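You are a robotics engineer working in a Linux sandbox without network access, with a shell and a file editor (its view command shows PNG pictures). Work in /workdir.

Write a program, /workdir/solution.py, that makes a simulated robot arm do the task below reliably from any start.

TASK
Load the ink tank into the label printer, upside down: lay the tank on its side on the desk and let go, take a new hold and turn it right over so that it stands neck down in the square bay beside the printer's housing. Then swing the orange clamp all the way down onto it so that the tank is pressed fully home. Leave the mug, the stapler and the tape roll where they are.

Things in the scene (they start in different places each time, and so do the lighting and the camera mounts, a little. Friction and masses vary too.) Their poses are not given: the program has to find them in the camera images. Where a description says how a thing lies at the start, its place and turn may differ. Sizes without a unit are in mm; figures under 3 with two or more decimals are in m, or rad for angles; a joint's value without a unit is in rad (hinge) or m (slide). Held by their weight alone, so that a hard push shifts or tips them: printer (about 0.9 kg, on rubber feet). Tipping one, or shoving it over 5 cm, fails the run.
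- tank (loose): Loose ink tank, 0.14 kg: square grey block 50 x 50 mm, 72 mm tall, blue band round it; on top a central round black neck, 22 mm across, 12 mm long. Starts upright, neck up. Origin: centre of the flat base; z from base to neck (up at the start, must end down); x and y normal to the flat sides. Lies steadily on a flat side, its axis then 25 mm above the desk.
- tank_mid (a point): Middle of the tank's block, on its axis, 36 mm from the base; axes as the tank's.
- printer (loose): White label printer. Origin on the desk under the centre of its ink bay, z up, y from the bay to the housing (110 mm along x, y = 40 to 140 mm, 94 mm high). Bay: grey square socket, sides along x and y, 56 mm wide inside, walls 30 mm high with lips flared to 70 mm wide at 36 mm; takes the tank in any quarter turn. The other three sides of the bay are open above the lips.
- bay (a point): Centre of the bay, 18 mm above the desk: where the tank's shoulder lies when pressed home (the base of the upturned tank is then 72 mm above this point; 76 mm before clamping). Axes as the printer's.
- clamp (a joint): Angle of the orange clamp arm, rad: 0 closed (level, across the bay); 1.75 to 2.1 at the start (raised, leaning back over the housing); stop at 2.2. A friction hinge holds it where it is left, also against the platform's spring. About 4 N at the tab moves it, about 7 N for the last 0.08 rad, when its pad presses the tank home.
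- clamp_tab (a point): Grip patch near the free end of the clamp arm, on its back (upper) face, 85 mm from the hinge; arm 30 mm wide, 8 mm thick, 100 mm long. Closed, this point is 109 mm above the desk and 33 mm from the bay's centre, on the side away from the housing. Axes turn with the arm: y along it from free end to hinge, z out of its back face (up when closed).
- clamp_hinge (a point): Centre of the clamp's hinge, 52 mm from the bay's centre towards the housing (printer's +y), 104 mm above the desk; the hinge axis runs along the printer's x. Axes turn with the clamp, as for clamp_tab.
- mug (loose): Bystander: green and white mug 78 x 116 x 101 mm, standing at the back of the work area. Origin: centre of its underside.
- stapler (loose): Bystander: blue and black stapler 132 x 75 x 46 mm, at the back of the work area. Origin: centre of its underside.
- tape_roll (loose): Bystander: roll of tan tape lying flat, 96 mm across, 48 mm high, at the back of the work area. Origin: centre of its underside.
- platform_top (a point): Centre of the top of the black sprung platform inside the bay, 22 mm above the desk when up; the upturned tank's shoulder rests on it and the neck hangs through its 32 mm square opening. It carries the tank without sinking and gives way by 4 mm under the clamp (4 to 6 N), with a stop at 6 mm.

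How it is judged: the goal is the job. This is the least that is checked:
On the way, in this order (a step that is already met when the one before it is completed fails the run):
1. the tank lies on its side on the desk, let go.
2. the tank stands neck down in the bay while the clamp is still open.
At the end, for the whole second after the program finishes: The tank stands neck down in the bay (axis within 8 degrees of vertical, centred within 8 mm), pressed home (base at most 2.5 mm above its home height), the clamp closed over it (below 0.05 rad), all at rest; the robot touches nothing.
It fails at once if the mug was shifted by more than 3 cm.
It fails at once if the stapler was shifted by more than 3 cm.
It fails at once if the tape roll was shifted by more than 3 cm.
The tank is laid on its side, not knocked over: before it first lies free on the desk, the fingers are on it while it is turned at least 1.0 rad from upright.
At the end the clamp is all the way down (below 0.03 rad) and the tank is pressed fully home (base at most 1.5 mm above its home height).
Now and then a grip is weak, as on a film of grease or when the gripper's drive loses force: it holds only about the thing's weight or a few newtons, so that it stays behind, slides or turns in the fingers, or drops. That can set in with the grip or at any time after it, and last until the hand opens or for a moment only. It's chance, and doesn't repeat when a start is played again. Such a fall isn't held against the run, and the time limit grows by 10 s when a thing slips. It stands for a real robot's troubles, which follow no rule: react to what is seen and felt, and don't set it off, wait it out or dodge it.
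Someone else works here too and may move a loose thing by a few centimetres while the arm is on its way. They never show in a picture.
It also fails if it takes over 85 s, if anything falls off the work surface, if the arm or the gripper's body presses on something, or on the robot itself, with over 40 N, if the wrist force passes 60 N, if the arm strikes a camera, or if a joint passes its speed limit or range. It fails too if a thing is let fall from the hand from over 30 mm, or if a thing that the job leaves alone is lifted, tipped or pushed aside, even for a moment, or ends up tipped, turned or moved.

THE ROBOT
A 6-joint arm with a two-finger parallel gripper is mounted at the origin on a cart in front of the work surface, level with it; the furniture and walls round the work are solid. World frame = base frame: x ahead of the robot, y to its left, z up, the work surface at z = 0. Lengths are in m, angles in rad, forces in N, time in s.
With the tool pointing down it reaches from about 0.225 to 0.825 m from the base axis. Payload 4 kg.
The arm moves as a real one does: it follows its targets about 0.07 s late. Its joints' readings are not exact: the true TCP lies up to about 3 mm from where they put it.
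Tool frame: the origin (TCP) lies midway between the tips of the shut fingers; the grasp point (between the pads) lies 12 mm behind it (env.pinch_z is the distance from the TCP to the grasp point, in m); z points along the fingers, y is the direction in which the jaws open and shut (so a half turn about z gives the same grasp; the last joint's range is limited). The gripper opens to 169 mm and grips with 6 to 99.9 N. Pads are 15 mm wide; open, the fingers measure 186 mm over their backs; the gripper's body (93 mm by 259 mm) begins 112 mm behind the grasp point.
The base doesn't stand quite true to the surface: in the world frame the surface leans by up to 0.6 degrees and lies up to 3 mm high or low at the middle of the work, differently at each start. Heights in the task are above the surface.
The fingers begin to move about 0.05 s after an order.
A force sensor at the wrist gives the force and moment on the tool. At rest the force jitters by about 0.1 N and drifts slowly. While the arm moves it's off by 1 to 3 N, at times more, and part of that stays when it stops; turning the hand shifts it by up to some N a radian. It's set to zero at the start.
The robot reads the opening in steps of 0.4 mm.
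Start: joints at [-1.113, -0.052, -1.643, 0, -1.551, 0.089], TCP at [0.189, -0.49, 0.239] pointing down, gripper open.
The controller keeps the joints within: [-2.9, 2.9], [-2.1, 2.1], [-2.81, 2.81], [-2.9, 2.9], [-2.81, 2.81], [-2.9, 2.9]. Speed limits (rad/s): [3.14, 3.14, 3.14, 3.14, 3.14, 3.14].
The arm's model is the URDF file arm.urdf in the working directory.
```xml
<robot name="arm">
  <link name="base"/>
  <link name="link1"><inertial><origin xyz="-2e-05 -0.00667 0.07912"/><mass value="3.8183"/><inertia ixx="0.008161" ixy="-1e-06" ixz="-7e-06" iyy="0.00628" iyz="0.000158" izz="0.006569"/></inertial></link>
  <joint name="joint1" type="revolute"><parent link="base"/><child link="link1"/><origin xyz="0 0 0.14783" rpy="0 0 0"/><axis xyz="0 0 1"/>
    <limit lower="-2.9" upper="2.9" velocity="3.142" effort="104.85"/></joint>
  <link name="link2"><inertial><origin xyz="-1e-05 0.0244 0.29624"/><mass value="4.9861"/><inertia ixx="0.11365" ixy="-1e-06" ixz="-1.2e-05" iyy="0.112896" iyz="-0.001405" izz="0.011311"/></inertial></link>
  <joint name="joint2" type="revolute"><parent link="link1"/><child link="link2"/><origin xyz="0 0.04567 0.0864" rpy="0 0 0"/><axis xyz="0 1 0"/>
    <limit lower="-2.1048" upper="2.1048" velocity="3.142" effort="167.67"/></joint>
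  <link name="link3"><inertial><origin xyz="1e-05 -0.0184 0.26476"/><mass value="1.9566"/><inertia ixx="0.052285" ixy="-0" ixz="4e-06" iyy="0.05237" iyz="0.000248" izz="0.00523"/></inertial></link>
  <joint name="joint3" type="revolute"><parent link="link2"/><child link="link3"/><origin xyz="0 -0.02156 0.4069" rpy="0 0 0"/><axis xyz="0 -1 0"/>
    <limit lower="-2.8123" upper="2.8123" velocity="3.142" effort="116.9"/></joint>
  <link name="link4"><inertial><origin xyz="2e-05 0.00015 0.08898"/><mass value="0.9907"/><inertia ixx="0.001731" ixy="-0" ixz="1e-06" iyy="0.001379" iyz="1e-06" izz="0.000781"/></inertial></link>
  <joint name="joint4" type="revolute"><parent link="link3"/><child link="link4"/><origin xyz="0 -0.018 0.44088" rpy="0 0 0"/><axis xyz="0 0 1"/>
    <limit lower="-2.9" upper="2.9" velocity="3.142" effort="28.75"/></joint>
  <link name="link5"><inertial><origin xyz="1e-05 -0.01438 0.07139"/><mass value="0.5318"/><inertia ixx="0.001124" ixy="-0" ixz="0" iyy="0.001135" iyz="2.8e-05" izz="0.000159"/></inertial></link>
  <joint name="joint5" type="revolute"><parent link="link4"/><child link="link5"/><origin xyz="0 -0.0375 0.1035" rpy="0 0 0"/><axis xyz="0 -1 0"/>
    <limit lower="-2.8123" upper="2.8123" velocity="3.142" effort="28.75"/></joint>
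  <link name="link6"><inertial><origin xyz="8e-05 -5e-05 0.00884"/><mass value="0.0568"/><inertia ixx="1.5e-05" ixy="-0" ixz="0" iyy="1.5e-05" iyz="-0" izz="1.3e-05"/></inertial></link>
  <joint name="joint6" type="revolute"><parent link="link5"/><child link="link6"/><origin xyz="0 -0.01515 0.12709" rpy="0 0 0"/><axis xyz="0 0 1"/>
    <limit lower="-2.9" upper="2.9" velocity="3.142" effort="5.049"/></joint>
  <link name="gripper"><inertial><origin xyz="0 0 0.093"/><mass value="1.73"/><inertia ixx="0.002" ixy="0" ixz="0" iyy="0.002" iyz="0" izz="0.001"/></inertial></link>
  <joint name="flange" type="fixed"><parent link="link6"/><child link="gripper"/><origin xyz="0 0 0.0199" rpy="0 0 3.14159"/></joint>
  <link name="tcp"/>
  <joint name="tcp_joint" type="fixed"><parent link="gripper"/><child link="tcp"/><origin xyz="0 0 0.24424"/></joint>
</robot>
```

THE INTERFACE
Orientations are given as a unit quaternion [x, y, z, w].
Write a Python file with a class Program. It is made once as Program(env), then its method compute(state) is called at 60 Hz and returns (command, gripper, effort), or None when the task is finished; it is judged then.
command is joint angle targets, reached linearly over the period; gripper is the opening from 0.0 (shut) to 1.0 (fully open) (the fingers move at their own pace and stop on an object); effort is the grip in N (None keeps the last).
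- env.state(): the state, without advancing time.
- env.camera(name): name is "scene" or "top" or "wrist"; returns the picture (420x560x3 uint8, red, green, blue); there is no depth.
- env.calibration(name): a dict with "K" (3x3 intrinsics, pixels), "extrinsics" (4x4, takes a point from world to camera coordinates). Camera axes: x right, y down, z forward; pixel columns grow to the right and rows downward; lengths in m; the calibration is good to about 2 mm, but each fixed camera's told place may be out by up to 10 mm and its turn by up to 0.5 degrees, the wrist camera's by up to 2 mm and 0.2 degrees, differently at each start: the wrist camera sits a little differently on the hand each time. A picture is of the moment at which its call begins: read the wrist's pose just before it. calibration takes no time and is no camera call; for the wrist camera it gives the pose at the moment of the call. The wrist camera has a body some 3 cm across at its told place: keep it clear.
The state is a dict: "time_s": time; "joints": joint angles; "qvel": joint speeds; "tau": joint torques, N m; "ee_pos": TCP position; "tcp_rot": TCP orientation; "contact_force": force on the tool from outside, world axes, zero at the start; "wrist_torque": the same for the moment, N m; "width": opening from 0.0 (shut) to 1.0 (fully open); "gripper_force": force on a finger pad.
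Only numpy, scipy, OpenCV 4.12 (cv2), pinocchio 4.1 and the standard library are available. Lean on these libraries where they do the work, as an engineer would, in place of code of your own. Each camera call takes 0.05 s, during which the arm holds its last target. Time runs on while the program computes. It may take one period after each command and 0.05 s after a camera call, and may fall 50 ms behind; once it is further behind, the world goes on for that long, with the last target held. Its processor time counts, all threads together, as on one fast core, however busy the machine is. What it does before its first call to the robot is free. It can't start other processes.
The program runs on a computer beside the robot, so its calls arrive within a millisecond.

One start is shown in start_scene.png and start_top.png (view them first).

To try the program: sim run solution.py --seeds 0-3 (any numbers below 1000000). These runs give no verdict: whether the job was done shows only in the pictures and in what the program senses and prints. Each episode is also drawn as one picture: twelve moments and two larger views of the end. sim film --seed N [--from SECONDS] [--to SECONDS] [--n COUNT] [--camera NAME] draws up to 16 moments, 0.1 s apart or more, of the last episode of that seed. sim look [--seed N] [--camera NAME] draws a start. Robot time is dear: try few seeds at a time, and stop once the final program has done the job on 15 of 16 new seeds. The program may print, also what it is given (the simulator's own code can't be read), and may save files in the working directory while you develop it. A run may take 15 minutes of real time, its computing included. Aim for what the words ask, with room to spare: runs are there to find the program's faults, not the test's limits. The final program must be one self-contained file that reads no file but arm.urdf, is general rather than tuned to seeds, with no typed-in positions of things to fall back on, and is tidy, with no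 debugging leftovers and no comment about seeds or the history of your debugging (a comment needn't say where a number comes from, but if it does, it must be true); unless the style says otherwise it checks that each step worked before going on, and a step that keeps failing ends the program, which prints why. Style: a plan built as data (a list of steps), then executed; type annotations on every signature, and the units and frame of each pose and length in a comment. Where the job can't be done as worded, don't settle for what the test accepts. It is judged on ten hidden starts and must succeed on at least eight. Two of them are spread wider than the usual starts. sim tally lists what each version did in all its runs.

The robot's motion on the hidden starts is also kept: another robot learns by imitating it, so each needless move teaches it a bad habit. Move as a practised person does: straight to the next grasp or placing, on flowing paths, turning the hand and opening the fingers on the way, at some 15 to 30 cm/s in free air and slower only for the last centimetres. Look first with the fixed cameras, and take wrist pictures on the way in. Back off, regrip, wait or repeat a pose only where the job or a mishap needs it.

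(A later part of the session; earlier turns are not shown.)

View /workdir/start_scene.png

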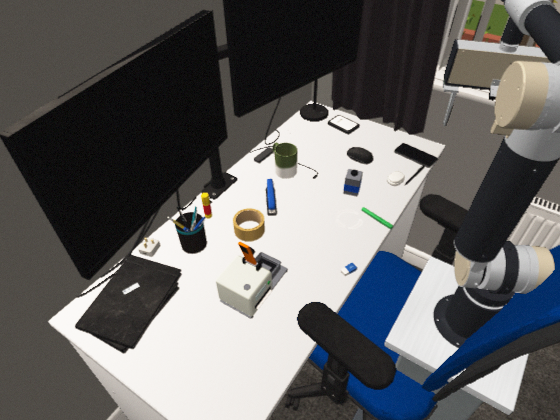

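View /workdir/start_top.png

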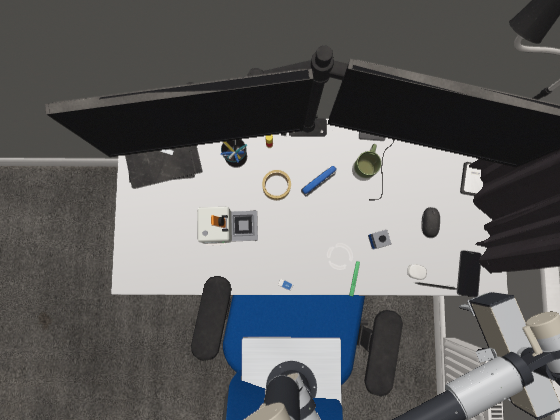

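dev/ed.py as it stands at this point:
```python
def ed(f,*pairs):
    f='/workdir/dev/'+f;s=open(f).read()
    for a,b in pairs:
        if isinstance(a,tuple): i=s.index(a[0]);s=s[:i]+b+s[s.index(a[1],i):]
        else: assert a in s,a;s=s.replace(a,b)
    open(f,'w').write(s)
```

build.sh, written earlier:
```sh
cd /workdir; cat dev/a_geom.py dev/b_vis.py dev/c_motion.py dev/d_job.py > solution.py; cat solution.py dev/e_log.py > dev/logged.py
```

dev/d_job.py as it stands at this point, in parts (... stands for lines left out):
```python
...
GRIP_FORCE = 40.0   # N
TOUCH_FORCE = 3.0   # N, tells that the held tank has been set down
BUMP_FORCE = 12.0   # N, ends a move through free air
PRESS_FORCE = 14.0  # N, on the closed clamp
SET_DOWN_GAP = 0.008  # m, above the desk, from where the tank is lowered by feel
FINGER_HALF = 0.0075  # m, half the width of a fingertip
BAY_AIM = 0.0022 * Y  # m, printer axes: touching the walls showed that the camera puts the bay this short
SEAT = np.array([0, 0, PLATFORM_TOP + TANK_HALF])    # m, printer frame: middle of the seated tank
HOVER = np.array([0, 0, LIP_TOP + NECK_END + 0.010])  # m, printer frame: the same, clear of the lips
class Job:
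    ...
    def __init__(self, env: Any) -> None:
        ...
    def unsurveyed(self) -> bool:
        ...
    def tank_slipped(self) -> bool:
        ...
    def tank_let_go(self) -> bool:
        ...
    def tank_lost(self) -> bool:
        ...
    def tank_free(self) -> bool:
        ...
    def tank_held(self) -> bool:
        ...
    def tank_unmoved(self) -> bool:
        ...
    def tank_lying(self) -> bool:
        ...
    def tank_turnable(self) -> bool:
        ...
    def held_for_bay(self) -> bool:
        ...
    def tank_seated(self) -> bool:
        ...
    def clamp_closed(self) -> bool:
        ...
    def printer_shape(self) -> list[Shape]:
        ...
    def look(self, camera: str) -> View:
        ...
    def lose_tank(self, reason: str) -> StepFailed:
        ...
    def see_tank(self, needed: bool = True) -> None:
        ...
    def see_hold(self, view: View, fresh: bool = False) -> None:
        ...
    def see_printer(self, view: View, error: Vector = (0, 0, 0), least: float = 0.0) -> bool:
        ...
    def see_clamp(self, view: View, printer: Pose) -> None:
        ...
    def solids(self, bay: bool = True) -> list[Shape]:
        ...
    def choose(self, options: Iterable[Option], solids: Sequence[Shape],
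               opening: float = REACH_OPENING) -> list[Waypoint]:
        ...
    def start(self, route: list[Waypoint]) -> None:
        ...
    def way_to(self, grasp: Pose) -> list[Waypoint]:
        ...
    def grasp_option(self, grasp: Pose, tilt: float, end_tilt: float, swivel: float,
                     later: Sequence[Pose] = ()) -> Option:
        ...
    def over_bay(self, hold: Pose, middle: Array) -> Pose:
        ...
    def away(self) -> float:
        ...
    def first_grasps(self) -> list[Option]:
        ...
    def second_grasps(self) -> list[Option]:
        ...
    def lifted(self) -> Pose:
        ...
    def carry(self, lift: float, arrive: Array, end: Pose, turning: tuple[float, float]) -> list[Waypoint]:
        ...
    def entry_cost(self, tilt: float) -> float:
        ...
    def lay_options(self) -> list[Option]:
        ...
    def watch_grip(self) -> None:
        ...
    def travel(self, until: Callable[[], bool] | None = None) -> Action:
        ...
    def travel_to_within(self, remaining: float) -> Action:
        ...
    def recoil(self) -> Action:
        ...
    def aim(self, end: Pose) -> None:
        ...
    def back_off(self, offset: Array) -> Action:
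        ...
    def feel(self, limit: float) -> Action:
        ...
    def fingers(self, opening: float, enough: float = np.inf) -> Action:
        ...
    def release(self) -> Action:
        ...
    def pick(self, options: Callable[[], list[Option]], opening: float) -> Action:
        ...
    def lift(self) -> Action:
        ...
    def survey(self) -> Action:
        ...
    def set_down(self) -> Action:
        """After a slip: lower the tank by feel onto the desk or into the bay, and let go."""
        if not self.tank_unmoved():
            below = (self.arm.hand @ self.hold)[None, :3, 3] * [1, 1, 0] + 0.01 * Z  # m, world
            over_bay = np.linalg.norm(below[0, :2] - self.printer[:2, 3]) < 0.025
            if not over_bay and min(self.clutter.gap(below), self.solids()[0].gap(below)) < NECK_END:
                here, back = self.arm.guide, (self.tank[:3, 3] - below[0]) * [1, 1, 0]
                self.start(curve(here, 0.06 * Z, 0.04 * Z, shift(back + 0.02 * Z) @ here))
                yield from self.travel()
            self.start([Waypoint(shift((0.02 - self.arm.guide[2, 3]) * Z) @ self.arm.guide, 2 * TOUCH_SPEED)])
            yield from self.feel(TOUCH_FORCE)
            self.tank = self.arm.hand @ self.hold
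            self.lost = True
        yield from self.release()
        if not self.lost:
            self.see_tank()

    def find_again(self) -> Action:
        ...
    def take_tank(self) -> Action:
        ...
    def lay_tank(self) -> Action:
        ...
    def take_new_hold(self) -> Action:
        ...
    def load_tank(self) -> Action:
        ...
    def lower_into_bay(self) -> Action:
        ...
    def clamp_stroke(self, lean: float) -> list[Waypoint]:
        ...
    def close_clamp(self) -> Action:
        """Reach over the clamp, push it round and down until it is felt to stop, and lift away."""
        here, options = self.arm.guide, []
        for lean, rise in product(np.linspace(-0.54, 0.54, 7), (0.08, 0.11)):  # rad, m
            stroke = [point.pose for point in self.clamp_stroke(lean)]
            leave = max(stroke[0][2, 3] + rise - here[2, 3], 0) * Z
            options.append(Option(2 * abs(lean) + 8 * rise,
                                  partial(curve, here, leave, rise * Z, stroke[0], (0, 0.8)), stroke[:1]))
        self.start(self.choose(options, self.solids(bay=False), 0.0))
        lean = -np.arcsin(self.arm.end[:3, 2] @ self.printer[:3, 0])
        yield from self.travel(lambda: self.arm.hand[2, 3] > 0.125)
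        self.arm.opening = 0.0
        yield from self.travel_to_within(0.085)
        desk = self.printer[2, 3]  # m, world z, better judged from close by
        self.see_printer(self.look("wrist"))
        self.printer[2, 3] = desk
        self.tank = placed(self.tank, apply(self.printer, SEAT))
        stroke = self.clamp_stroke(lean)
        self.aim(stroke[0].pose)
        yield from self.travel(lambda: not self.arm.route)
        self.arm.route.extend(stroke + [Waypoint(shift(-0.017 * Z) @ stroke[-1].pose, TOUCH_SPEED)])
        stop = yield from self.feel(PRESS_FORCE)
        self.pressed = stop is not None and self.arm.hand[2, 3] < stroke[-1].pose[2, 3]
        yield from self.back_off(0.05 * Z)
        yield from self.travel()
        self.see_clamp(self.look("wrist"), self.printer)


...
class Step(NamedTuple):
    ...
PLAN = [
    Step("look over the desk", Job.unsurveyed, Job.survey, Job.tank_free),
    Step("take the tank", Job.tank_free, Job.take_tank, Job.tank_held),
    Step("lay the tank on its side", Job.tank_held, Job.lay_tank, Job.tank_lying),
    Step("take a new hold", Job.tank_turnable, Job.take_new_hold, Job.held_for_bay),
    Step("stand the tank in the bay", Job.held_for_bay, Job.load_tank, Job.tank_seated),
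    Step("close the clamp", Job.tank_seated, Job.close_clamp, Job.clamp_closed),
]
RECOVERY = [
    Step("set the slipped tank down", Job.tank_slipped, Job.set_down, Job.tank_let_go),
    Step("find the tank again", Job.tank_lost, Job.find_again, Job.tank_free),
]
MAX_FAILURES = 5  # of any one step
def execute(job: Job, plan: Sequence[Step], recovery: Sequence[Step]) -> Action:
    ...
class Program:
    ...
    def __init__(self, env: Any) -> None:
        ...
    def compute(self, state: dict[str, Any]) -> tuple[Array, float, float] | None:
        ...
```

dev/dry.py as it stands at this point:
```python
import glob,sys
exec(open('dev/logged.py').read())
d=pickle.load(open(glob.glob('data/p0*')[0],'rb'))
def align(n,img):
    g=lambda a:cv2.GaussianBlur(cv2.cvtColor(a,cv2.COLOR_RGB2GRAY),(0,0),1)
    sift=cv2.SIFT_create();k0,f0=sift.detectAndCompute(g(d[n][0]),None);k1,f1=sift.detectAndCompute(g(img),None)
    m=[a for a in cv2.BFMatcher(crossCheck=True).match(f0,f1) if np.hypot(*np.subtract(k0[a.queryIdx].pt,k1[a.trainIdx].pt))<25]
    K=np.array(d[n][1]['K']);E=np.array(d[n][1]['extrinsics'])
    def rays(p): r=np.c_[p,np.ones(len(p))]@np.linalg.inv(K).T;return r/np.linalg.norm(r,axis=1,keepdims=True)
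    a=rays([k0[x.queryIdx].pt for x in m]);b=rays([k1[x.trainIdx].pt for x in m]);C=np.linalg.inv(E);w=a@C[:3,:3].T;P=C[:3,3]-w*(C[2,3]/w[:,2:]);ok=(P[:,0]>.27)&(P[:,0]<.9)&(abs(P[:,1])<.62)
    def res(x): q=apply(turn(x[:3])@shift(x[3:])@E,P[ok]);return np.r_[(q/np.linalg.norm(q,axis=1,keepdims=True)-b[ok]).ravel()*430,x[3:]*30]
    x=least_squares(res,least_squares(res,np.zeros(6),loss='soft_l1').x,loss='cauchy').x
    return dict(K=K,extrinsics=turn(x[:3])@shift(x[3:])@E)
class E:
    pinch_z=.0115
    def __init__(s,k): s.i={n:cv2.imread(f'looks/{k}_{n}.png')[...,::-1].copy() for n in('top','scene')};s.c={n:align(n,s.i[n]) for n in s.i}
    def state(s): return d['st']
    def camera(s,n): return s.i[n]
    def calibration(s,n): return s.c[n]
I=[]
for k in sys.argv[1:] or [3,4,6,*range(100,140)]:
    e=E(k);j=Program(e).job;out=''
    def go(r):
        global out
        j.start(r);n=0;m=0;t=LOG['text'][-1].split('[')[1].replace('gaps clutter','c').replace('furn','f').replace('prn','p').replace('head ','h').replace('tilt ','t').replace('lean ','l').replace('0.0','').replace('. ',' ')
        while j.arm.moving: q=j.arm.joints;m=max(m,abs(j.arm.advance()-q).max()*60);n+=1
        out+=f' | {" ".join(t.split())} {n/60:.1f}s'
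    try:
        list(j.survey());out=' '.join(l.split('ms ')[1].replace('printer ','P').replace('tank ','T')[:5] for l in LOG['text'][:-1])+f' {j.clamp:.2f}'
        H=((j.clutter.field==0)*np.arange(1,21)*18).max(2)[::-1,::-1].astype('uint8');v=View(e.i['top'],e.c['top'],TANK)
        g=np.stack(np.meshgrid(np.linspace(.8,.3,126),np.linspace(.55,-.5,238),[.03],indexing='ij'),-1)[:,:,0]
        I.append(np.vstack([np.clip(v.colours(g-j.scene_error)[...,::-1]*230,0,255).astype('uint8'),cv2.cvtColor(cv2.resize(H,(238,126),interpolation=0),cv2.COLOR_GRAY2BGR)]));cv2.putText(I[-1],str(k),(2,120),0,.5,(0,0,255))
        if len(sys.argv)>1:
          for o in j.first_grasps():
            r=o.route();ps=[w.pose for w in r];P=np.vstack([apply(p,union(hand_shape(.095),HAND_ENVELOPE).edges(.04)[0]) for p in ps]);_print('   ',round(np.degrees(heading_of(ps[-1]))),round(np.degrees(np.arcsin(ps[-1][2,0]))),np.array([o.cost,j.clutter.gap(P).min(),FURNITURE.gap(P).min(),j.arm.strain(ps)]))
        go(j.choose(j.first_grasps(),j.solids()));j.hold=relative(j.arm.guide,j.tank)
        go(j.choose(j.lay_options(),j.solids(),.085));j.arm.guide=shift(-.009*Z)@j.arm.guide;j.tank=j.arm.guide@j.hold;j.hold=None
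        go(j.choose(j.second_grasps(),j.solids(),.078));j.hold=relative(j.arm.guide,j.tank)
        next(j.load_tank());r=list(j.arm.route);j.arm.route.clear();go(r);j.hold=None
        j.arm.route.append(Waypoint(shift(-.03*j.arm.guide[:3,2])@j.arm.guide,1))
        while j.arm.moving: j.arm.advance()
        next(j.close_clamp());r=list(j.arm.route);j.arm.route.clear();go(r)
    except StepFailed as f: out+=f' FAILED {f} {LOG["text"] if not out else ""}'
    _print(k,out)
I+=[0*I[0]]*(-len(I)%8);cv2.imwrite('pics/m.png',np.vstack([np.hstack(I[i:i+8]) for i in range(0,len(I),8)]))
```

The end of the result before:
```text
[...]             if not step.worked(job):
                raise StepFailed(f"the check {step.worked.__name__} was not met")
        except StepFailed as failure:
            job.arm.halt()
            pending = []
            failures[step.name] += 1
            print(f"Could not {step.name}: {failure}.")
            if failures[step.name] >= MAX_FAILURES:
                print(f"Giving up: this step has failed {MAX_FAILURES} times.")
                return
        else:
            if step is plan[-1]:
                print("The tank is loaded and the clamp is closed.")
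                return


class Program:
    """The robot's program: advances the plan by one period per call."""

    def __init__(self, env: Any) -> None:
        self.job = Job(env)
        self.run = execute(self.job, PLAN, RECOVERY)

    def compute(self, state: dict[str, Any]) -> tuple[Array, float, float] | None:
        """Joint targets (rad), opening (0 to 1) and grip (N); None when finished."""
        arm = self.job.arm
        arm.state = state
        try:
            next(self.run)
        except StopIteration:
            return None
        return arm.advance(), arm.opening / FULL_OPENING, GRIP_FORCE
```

```bash
cd /workdir/dev; python - <<'E'
from ed import ed
ed('d_job.py',("            self.start([Waypoint(shift((0.02 - self","            for _ in range(10):  # the jolt of the stop would feel like a touch\n                yield\n            self.start([Waypoint(shift((0.02 - self"),
("stop is not None and self.arm.hand","stop is not None and stop[2] > PRESS_FORCE and self.arm.hand"))
E
cd ..; sh dev/build.sh; for s in $(seq 140 219); do for c in top scene; do f=$(sim look --seed $s --camera $c | sed 's/picture: //'); mv $f looks/${s}_$c.png; done; done
sed -i 's/if len(sys.argv)>1:/if len(sys.argv)==2:/' dev/dry.py; OMP_NUM_THREADS=1 python dev/dry.py $(seq 140 219) | sed 's/ l-\?0//g' > data/dry.txt; grep -E 'FAILED| [cf] (0?[0-9]|1[0-9]) ' data/dry.txt; awk '{print $2}' data/dry.txt | sort | head -3; awk '{print $3}' data/dry.txt | sort | head -3
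cat > dev/t8.py <<'E'
exec(open('dev/u.py').read())
rng=np.random.default_rng(0)
for k in (49531,43350,6606,94446,70849,10908):
  out=[]
  for d in load(k)['pics'][-6:-1]:
    v=mk(d);T=d['tank'] if d['hold'] is None else d['hand']@d['hold']
    ref=v.track(PRINTER,d['printer'],[TANK.at(T),CLAMP.at(clamp_pose(d['printer'],d['clamp']))]).pose;s=''
    for a in np.arange(8)*np.pi/4:
        g=shift(.03*np.array([np.cos(a),np.sin(a),0]))@ref@turn(rng.uniform(-.15,.15)*Z);Tg=T if d['hold'] is not None else g@relative(ref,T)
        m=v.track(PRINTER,g,[TANK.at(Tg),CLAMP.at(clamp_pose(g,d['clamp']))]);ok=distance(m.pose,ref)<.005
        s+=('+' if ok else 'X') if m.score>GOOD_MATCH else ('o' if ok else '-')
    out.append(d['n']+' '+s)
  print(k,out)
E
python dev/t8.py
```

```text
141 P0.89 P0.78 0.96  0.94  0.40  0.57  1.92 | 590 -304 36.] h-15 t60 c 17 f 78 p 0.215 3.3s FAILED no safe way was found 
144 P0.85 P0.81 0.96  0.97  0.96  0.96  1.85 | 496 -248 36.] h-17 t30 c 72 f 76 p 0.113 2.6s | 480 -200 33.] h-122 t-60 c 16 f 13 p 0.113 2.7s | 482 -197 24.] h-122 t30 c 04 f 0.106 p 73 1.9s | 485 16 98.] h-102 t-60 c 04 f 0.106 p 24 2.1s | 508 123 186.] h-102 t0 c 1.000 f 93 p 25 1.8s
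150 P0.82 P0.80 0.95  0.97  0.95  0.97  1.97 | 637 -188 36.] h-1 t60 c 12 f 84 p 0.156 3.5s | 540 -80 33.] h-74 t-30 c 12 f 63 p 0.147 3.4s | 539 -76 24.] h-74 t38 c 42 f 95 p 65 1.5s | 495 141 98.] h-94 t-52 c 42 f 95 p 23 2.1s | 504 260 179.] h-94 t0 c 1.000 f 80 p 23 1.7s
151 P0.87 P0.80 0.94  0.88  0.94  0.88  1.91 | 620 -269 36.] h-9 t30 c 23 f 66 p 0.358 3.0s | 480 -140 33.] h-86 t-60 c 23 f 29 p 0.338 2.5s | 480 -136 24.] h-86 t45 c 28 f 0.159 p 0.167 2.1s | 546 266 98.] h-86 t-45 c 28 f 15 p 23 2.2s | 538 380 183.] h-86 t0 c 1.000 f 34 p 24 1.6s
153 P0.86 P0.74 0.94  0.71  0.37  0.52  1.85 FAILED no safe way was found 
156 P0.87 P0.79 0.97  0.94  0.97  0.94  1.83 | 465 -118 36.] h-106 t38 c 42 f 89 p 45 3.2s | 540 -170 33.] h-103 t-52 c 18 f 32 p 45 1.9s | 541 -166 24.] h-103 t38 c 26 f 84 p 83 1.9s | 469 69 98.] h-103 t-52 c 26 f 80 p 23 2.0s | 493 174 187.] h-103 t0 c 1.000 f 0.101 p 25 1.6s
162 P0.89 P0.79 0.97  0.95  0.97  0.95  1.63 | 631 -209 36.] h2 t60 c 19 f 82 p 0.197 3.4s | 450 -80 33.] h-62 t-30 c 19 f 0.121 p 0.159 3.1s | 448 -76 24.] h-62 t38 c 43 f 0.160 p 68 1.5s | 508 161 98.] h-82 t-52 c 43 f 78 p 23 2.1s | 495 250 195.] h-82 t0 c 1.000 f 94 p 25 1.6s
164 P0.80 P0.68 0.97  0.74  0.97  0.74  1.81 | 660 -230 36.] h149 t-30 c 18 f 39 p 0.364 4.8s FAILED no safe way was found 
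165 P0.71 P0.62 0.98  0.98  0.98  0.98  2.03 | 462 -238 36.] h-66 t45 c 40 f 67 p 0.269 2.8s | 450 -80 33.] h-78 t-45 c 39 f 67 p 0.269 1.9s FAILED no safe way was found 
166 P0.88 P0.80 0.96  0.95  0.96  0.95  2.06 | 586 -312 36.] h-16 t30 c 11 f 65 p 0.185 2.8s | 480 -170 33.] h-118 t-60 c 11 f 29 p 0.144 2.7s | 482 -166 24.] h-118 t38 c 18 f 88 p 59 2.0s | 474 49 98.] h-98 t-52 c 18 f 88 p 23 2.1s | 492 174 173.] h-98 t0 c 1.000 f 0.102 p 22 1.7s
168 P0.89 P0.79 0.96  0.97  0.96  0.97  1.95 | 523 -242 36.] h-5 t38 c 62 f 78 p 0.302 2.7s | 450 -80 33.] h-83 t-52 c 39 f 90 p 0.234 2.6s FAILED no safe way was found 
176 P0.82 P0.77 0.91  0.97  0.91  0.97  2.02 | 393 -224 36.] h-115 t45 c 44 f 90 p 0.193 2.8s | 570 -170 33.] h-99 t-45 c 36 f 60 p 0.193 2.0s | 571 -166 24.] h-99 t30 c 32 f 63 p 0.178 1.6s | 585 170 98.] h-79 t-60 c 32 f 14 p 24 2.2s | 556 290 178.] h-79 t-0 l-31 c 0.139 f 25 p 16 1.8s
178 P0.81 P0.79 0.96  0.92  0.96  0.92  1.83 | 590 -173 36.] h-11 t30 c 39 f 75 p 0.236 3.1s | 450 -50 33.] h-85 t-60 c 29 f 78 p 0.222 2.4s FAILED no safe way was found 
179 P0.90 P0.85 0.97  0.96  0.97  0.95  1.99 | 584 -331 36.] h-26 t30 c 16 f 64 p 0.276 2.8s | 420 -50 33.] h-102 t-60 c 16 f 44 p 0.165 2.5s | 421 -46 24.] h-102 t38 c 45 f 0.105 p 79 2.0s | 610 126 98.] h-102 t-52 c 45 f 41 p 23 2.0s | 630 245 180.] h-102 t0 l-31 c 98 f 32 p 16 1.7s
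181 P0.88 P0.77 0.97  0.95  0.97  0.95  2.10 | 612 -218 36.] h-23 t30 c 14 f 70 p 0.246 3.1s | 480 -20 33.] h-107 t-60 c 14 f 66 p 0.146 2.5s | 481 -16 24.] h-107 t38 c 36 f 87 p 61 2.0s | 452 196 98.] h-87 t-52 c 36 f 77 p 23 2.1s | 445 325 170.] h-87 t0 c 1.000 f 0.125 p 22 1.7s
182  FAILED the fixed cameras do not show both the printer and the tank ['  0.00 track 105ms printer 0.59 [365.5 252.2   0. ] rpy[ 0.   0.  -6.9] d=[ 9.3 -5.1 -0. ]', '  0.00 track 101ms printer 0.59 [365.5 252.2   0. ] rpy[ 0.  0. -7.] d=[ 6.2 -0.9 -0. ]', '  0.00 track 94ms printer 0.41 [848.8  57.6   0. ] rpy[  0.   -0.  103.7] d=[ -8.1 -27.6  -0. ]', '  0.00 track 103ms printer 0.57 [349.8 246.7   0. ] rpy[ 0.   0.  -4.7] d=[-15.7  -5.5   0. ]', '  0.00 find_tank 52ms 0.97 [ 407.2 -249.8   36.1] rpy[ 0.  -0.  14.5]', '  0.00 find_tank 52ms 0.98 [ 391.9 -251.2   36. ] rpy[ 0.  -0.  16.7]', '  0.00 find_tank 55ms 0.97 [ 407.2 -249.8   36.1] rpy[ 0.  -0.  14.5]', '  0.00 find_tank 53ms 0.98 [ 391.9 -251.2   36. ] rpy[ 0.  -0.  16.7]']
184 P0.81 P0.59 0.96  0.97  0.96  0.97  2.02 | 510 -112 36.] h-82 t45 c 43 f 91 p 0.144 3.3s | 480 10 33.] h-85 t-45 c 36 f 0.124 p 0.144 1.9s FAILED no safe way was found 
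186 P0.85 P0.80 0.95  0.97  0.95  0.97  1.97 | 522 -143 36.] h-90 t45 c 30 f 87 p 0.144 3.2s | 480 -20 33.] h-84 t-45 c 30 f 0.111 p 0.144 1.9s FAILED no safe way was found 
189 P0.83 P0.78 0.93  0.96  0.93  0.96  1.79 | 562 -138 36.] h-80 t45 c 31 f 85 p 0.139 3.3s | 480 10 33.] h-81 t-45 c 31 f 91 p 0.139 1.9s FAILED no safe way was found 
196 P0.82 P0.77 0.93  0.95  0.93  0.95  1.79 | 438 -268 36.] h-111 t38 c 27 f 82 p 0.313 2.7s | 480 -110 33.] h-98 t-52 c 27 f 89 p 0.291 1.9s FAILED no safe way was found 
198 P0.87 P0.78 0.96  0.95  0.42  0.51  2.01 | 588 -323 36.] h-12 t60 c 14 f 77 p 0.326 3.2s | 510 -110 33.] h-68 t-30 c 14 f 77 p 0.247 3.2s | 509 -106 24.] h-68 t38 c 53 f 0.148 p 0.144 1.5s | 445 205 98.] h-88 t-52 c 53 f 68 p 23 2.1s | 441 327 176.] h-88 t0 c 1.000 f 0.128 p 23 1.7s
214 P0.76 P0.71 0.90  0.81  0.90  0.81  1.90 | 648 -255 36.] h-7 t30 c 10 f 65 p 0.246 3.1s | 390 -140 33.] h-79 t-60 c 10 f 32 p 0.202 2.5s | 389 -136 24.] h-79 t45 c 45 f 0.128 p 78 2.1s | 448 138 98.] h-79 t-45 c 45 f 0.110 p 23 2.1s | 427 250 183.] h-79 t0 c 1.000 f 0.113 p 24 1.6s
217 P0.83 P0.82 0.97  0.97  0.97  0.97  1.85 | 482 -113 36.] h-58 t45 c 75 f 94 p 0.154 3.1s | 510 10 33.] h-86 t-45 c 40 f 0.119 p 0.154 2.0s FAILED no safe way was found 
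FAILED
P0.71
P0.76
P0.59
P0.62
P0.65
49531 ['scene ++++++++', 'wrist ++++++++', 'wrist ++++++++', 'wrist ++++++-+', 'wrist -----ooo']
43350 ['scene ++++++++', 'wrist ++++++X+', 'wrist +++++XX+', 'wrist +++++--o', 'wrist -----oo-']
6606 ['scene ++++++++', 'wrist ++++++-+', 'wrist ++++++X+', 'wrist ++++-+-+', 'wrist +----o-o']
94446 ['scene ++++++++', 'wrist ++++++X+', 'wrist +++++X++', 'wrist -++++X--', 'wrist o----ooo']
70849 ['scene o-oooo--', 'wrist ++X+X+-+', 'wrist ++++++++', 'wrist +++X+--+', 'wrist -----ooo']
10908 ['scene ++++++++', 'wrist ++++++X+', 'wrist +++++++X', 'wrist ++++++--', 'wrist ----oo--']
```

```bash
cd /workdir; sed -i 's/^    except StepFailed as f: out+=.*/    except StepFailed as f: out+=f" FAILED {f} "+(fmt(j.printer)+fmt(j.tank) if hasattr(j,"printer") else "")/' dev/dry.py; OMP_NUM_THREADS=1 python dev/dry.py 141 144 150 153 164 166 214 198 165 168 178 184 186 189 196 217 | sed 's/.*FAILED/FAILED/' | grep FAILED; python -c "
import cv2,numpy as np
M=cv2.imread('pics/m.png')[:252];M=np.vstack([M[:,:952],M[:,952:]]);cv2.imwrite('pics/m1.png',cv2.resize(M,None,fx=2,fy=2))
S=[165,168,178,182,184,186,189,196,217]
I=[cv2.resize(np.hstack([cv2.imread(f'looks/{s}_top.png')[215:320,160:265],cv2.imread(f'looks/{s}_scene.png')[270:375,230:335]]),None,fx=3,fy=3) for s in S]
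I+=[cv2.resize(np.hstack([cv2.imread(f'looks/{s}_top.png')[135:240,325:430],cv2.imread(f'looks/{s}_scene.png')[115:220,255:360]]),None,fx=3,fy=3) for s in (141,153,164,144,150,214)]
cv2.imwrite('pics/m.png',np.vstack([np.hstack(I[i:i+3]) for i in range(0,15,3)]))"
```

View /workdir/pics/m.png

View /workdir/pics/m1.png

```text
FAILED no safe way was found [539.2 106.7  -0.1] rpy[ 0.   0.  -9.9][ 589.8 -303.7   36. ] rpy[ 0.  -0.  75.2]
FAILED no safe way was found [496.3 189.5  -0. ] rpy[ 0.  -0.   9.5][ 635.9 -288.    36. ] rpy[ 0.  -0.   5.7]
FAILED no safe way was found [398.6 262.4  -0. ] rpy[  0.    0.  -10.1][ 660.1 -229.5   36. ] rpy[ 0.  -0.  58.7]
FAILED no safe way was found [386.5 250.6  -0. ] rpy[ 0.  -0.  11.9][450. -80.  24.] rpy[90.   0.  11.9]
FAILED no safe way was found [567.9 220.1  -0.1] rpy[ 0.  -0.   7.4][450. -80.  24.] rpy[ -61.7   90.  -144.4]
FAILED no safe way was found [573.6 234.   -0. ] rpy[ 0.  -0.   5.5][450. -50.  24.] rpy[90.   0.   5.5]
FAILED no safe way was found [389.3 223.7  -0. ] rpy[ 0.  -0.   5.4][480.  10.  24.] rpy[90.   0.   5.4]
FAILED no safe way was found [590.4 215.   -0. ] rpy[ 0.  -0.   6.1][480. -20.  24.] rpy[90.   0.   6.1]
FAILED no safe way was found [587.1 236.7  -0.1] rpy[ 0.  -0.   8.7][480.  10.  24.] rpy[90.   0.   8.7]
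FAILED no safe way was found [598.8 242.7  -0. ] rpy[ 0.  -0.  12.3][ 480. -110.   24.] rpy[142.5 -90.  -60.2]
FAILED no safe way was found [577.2 247.1  -0. ] rpy[ 0.  -0.   4.3][510.  10.  24.] rpy[90.  -0.   4.3]
```

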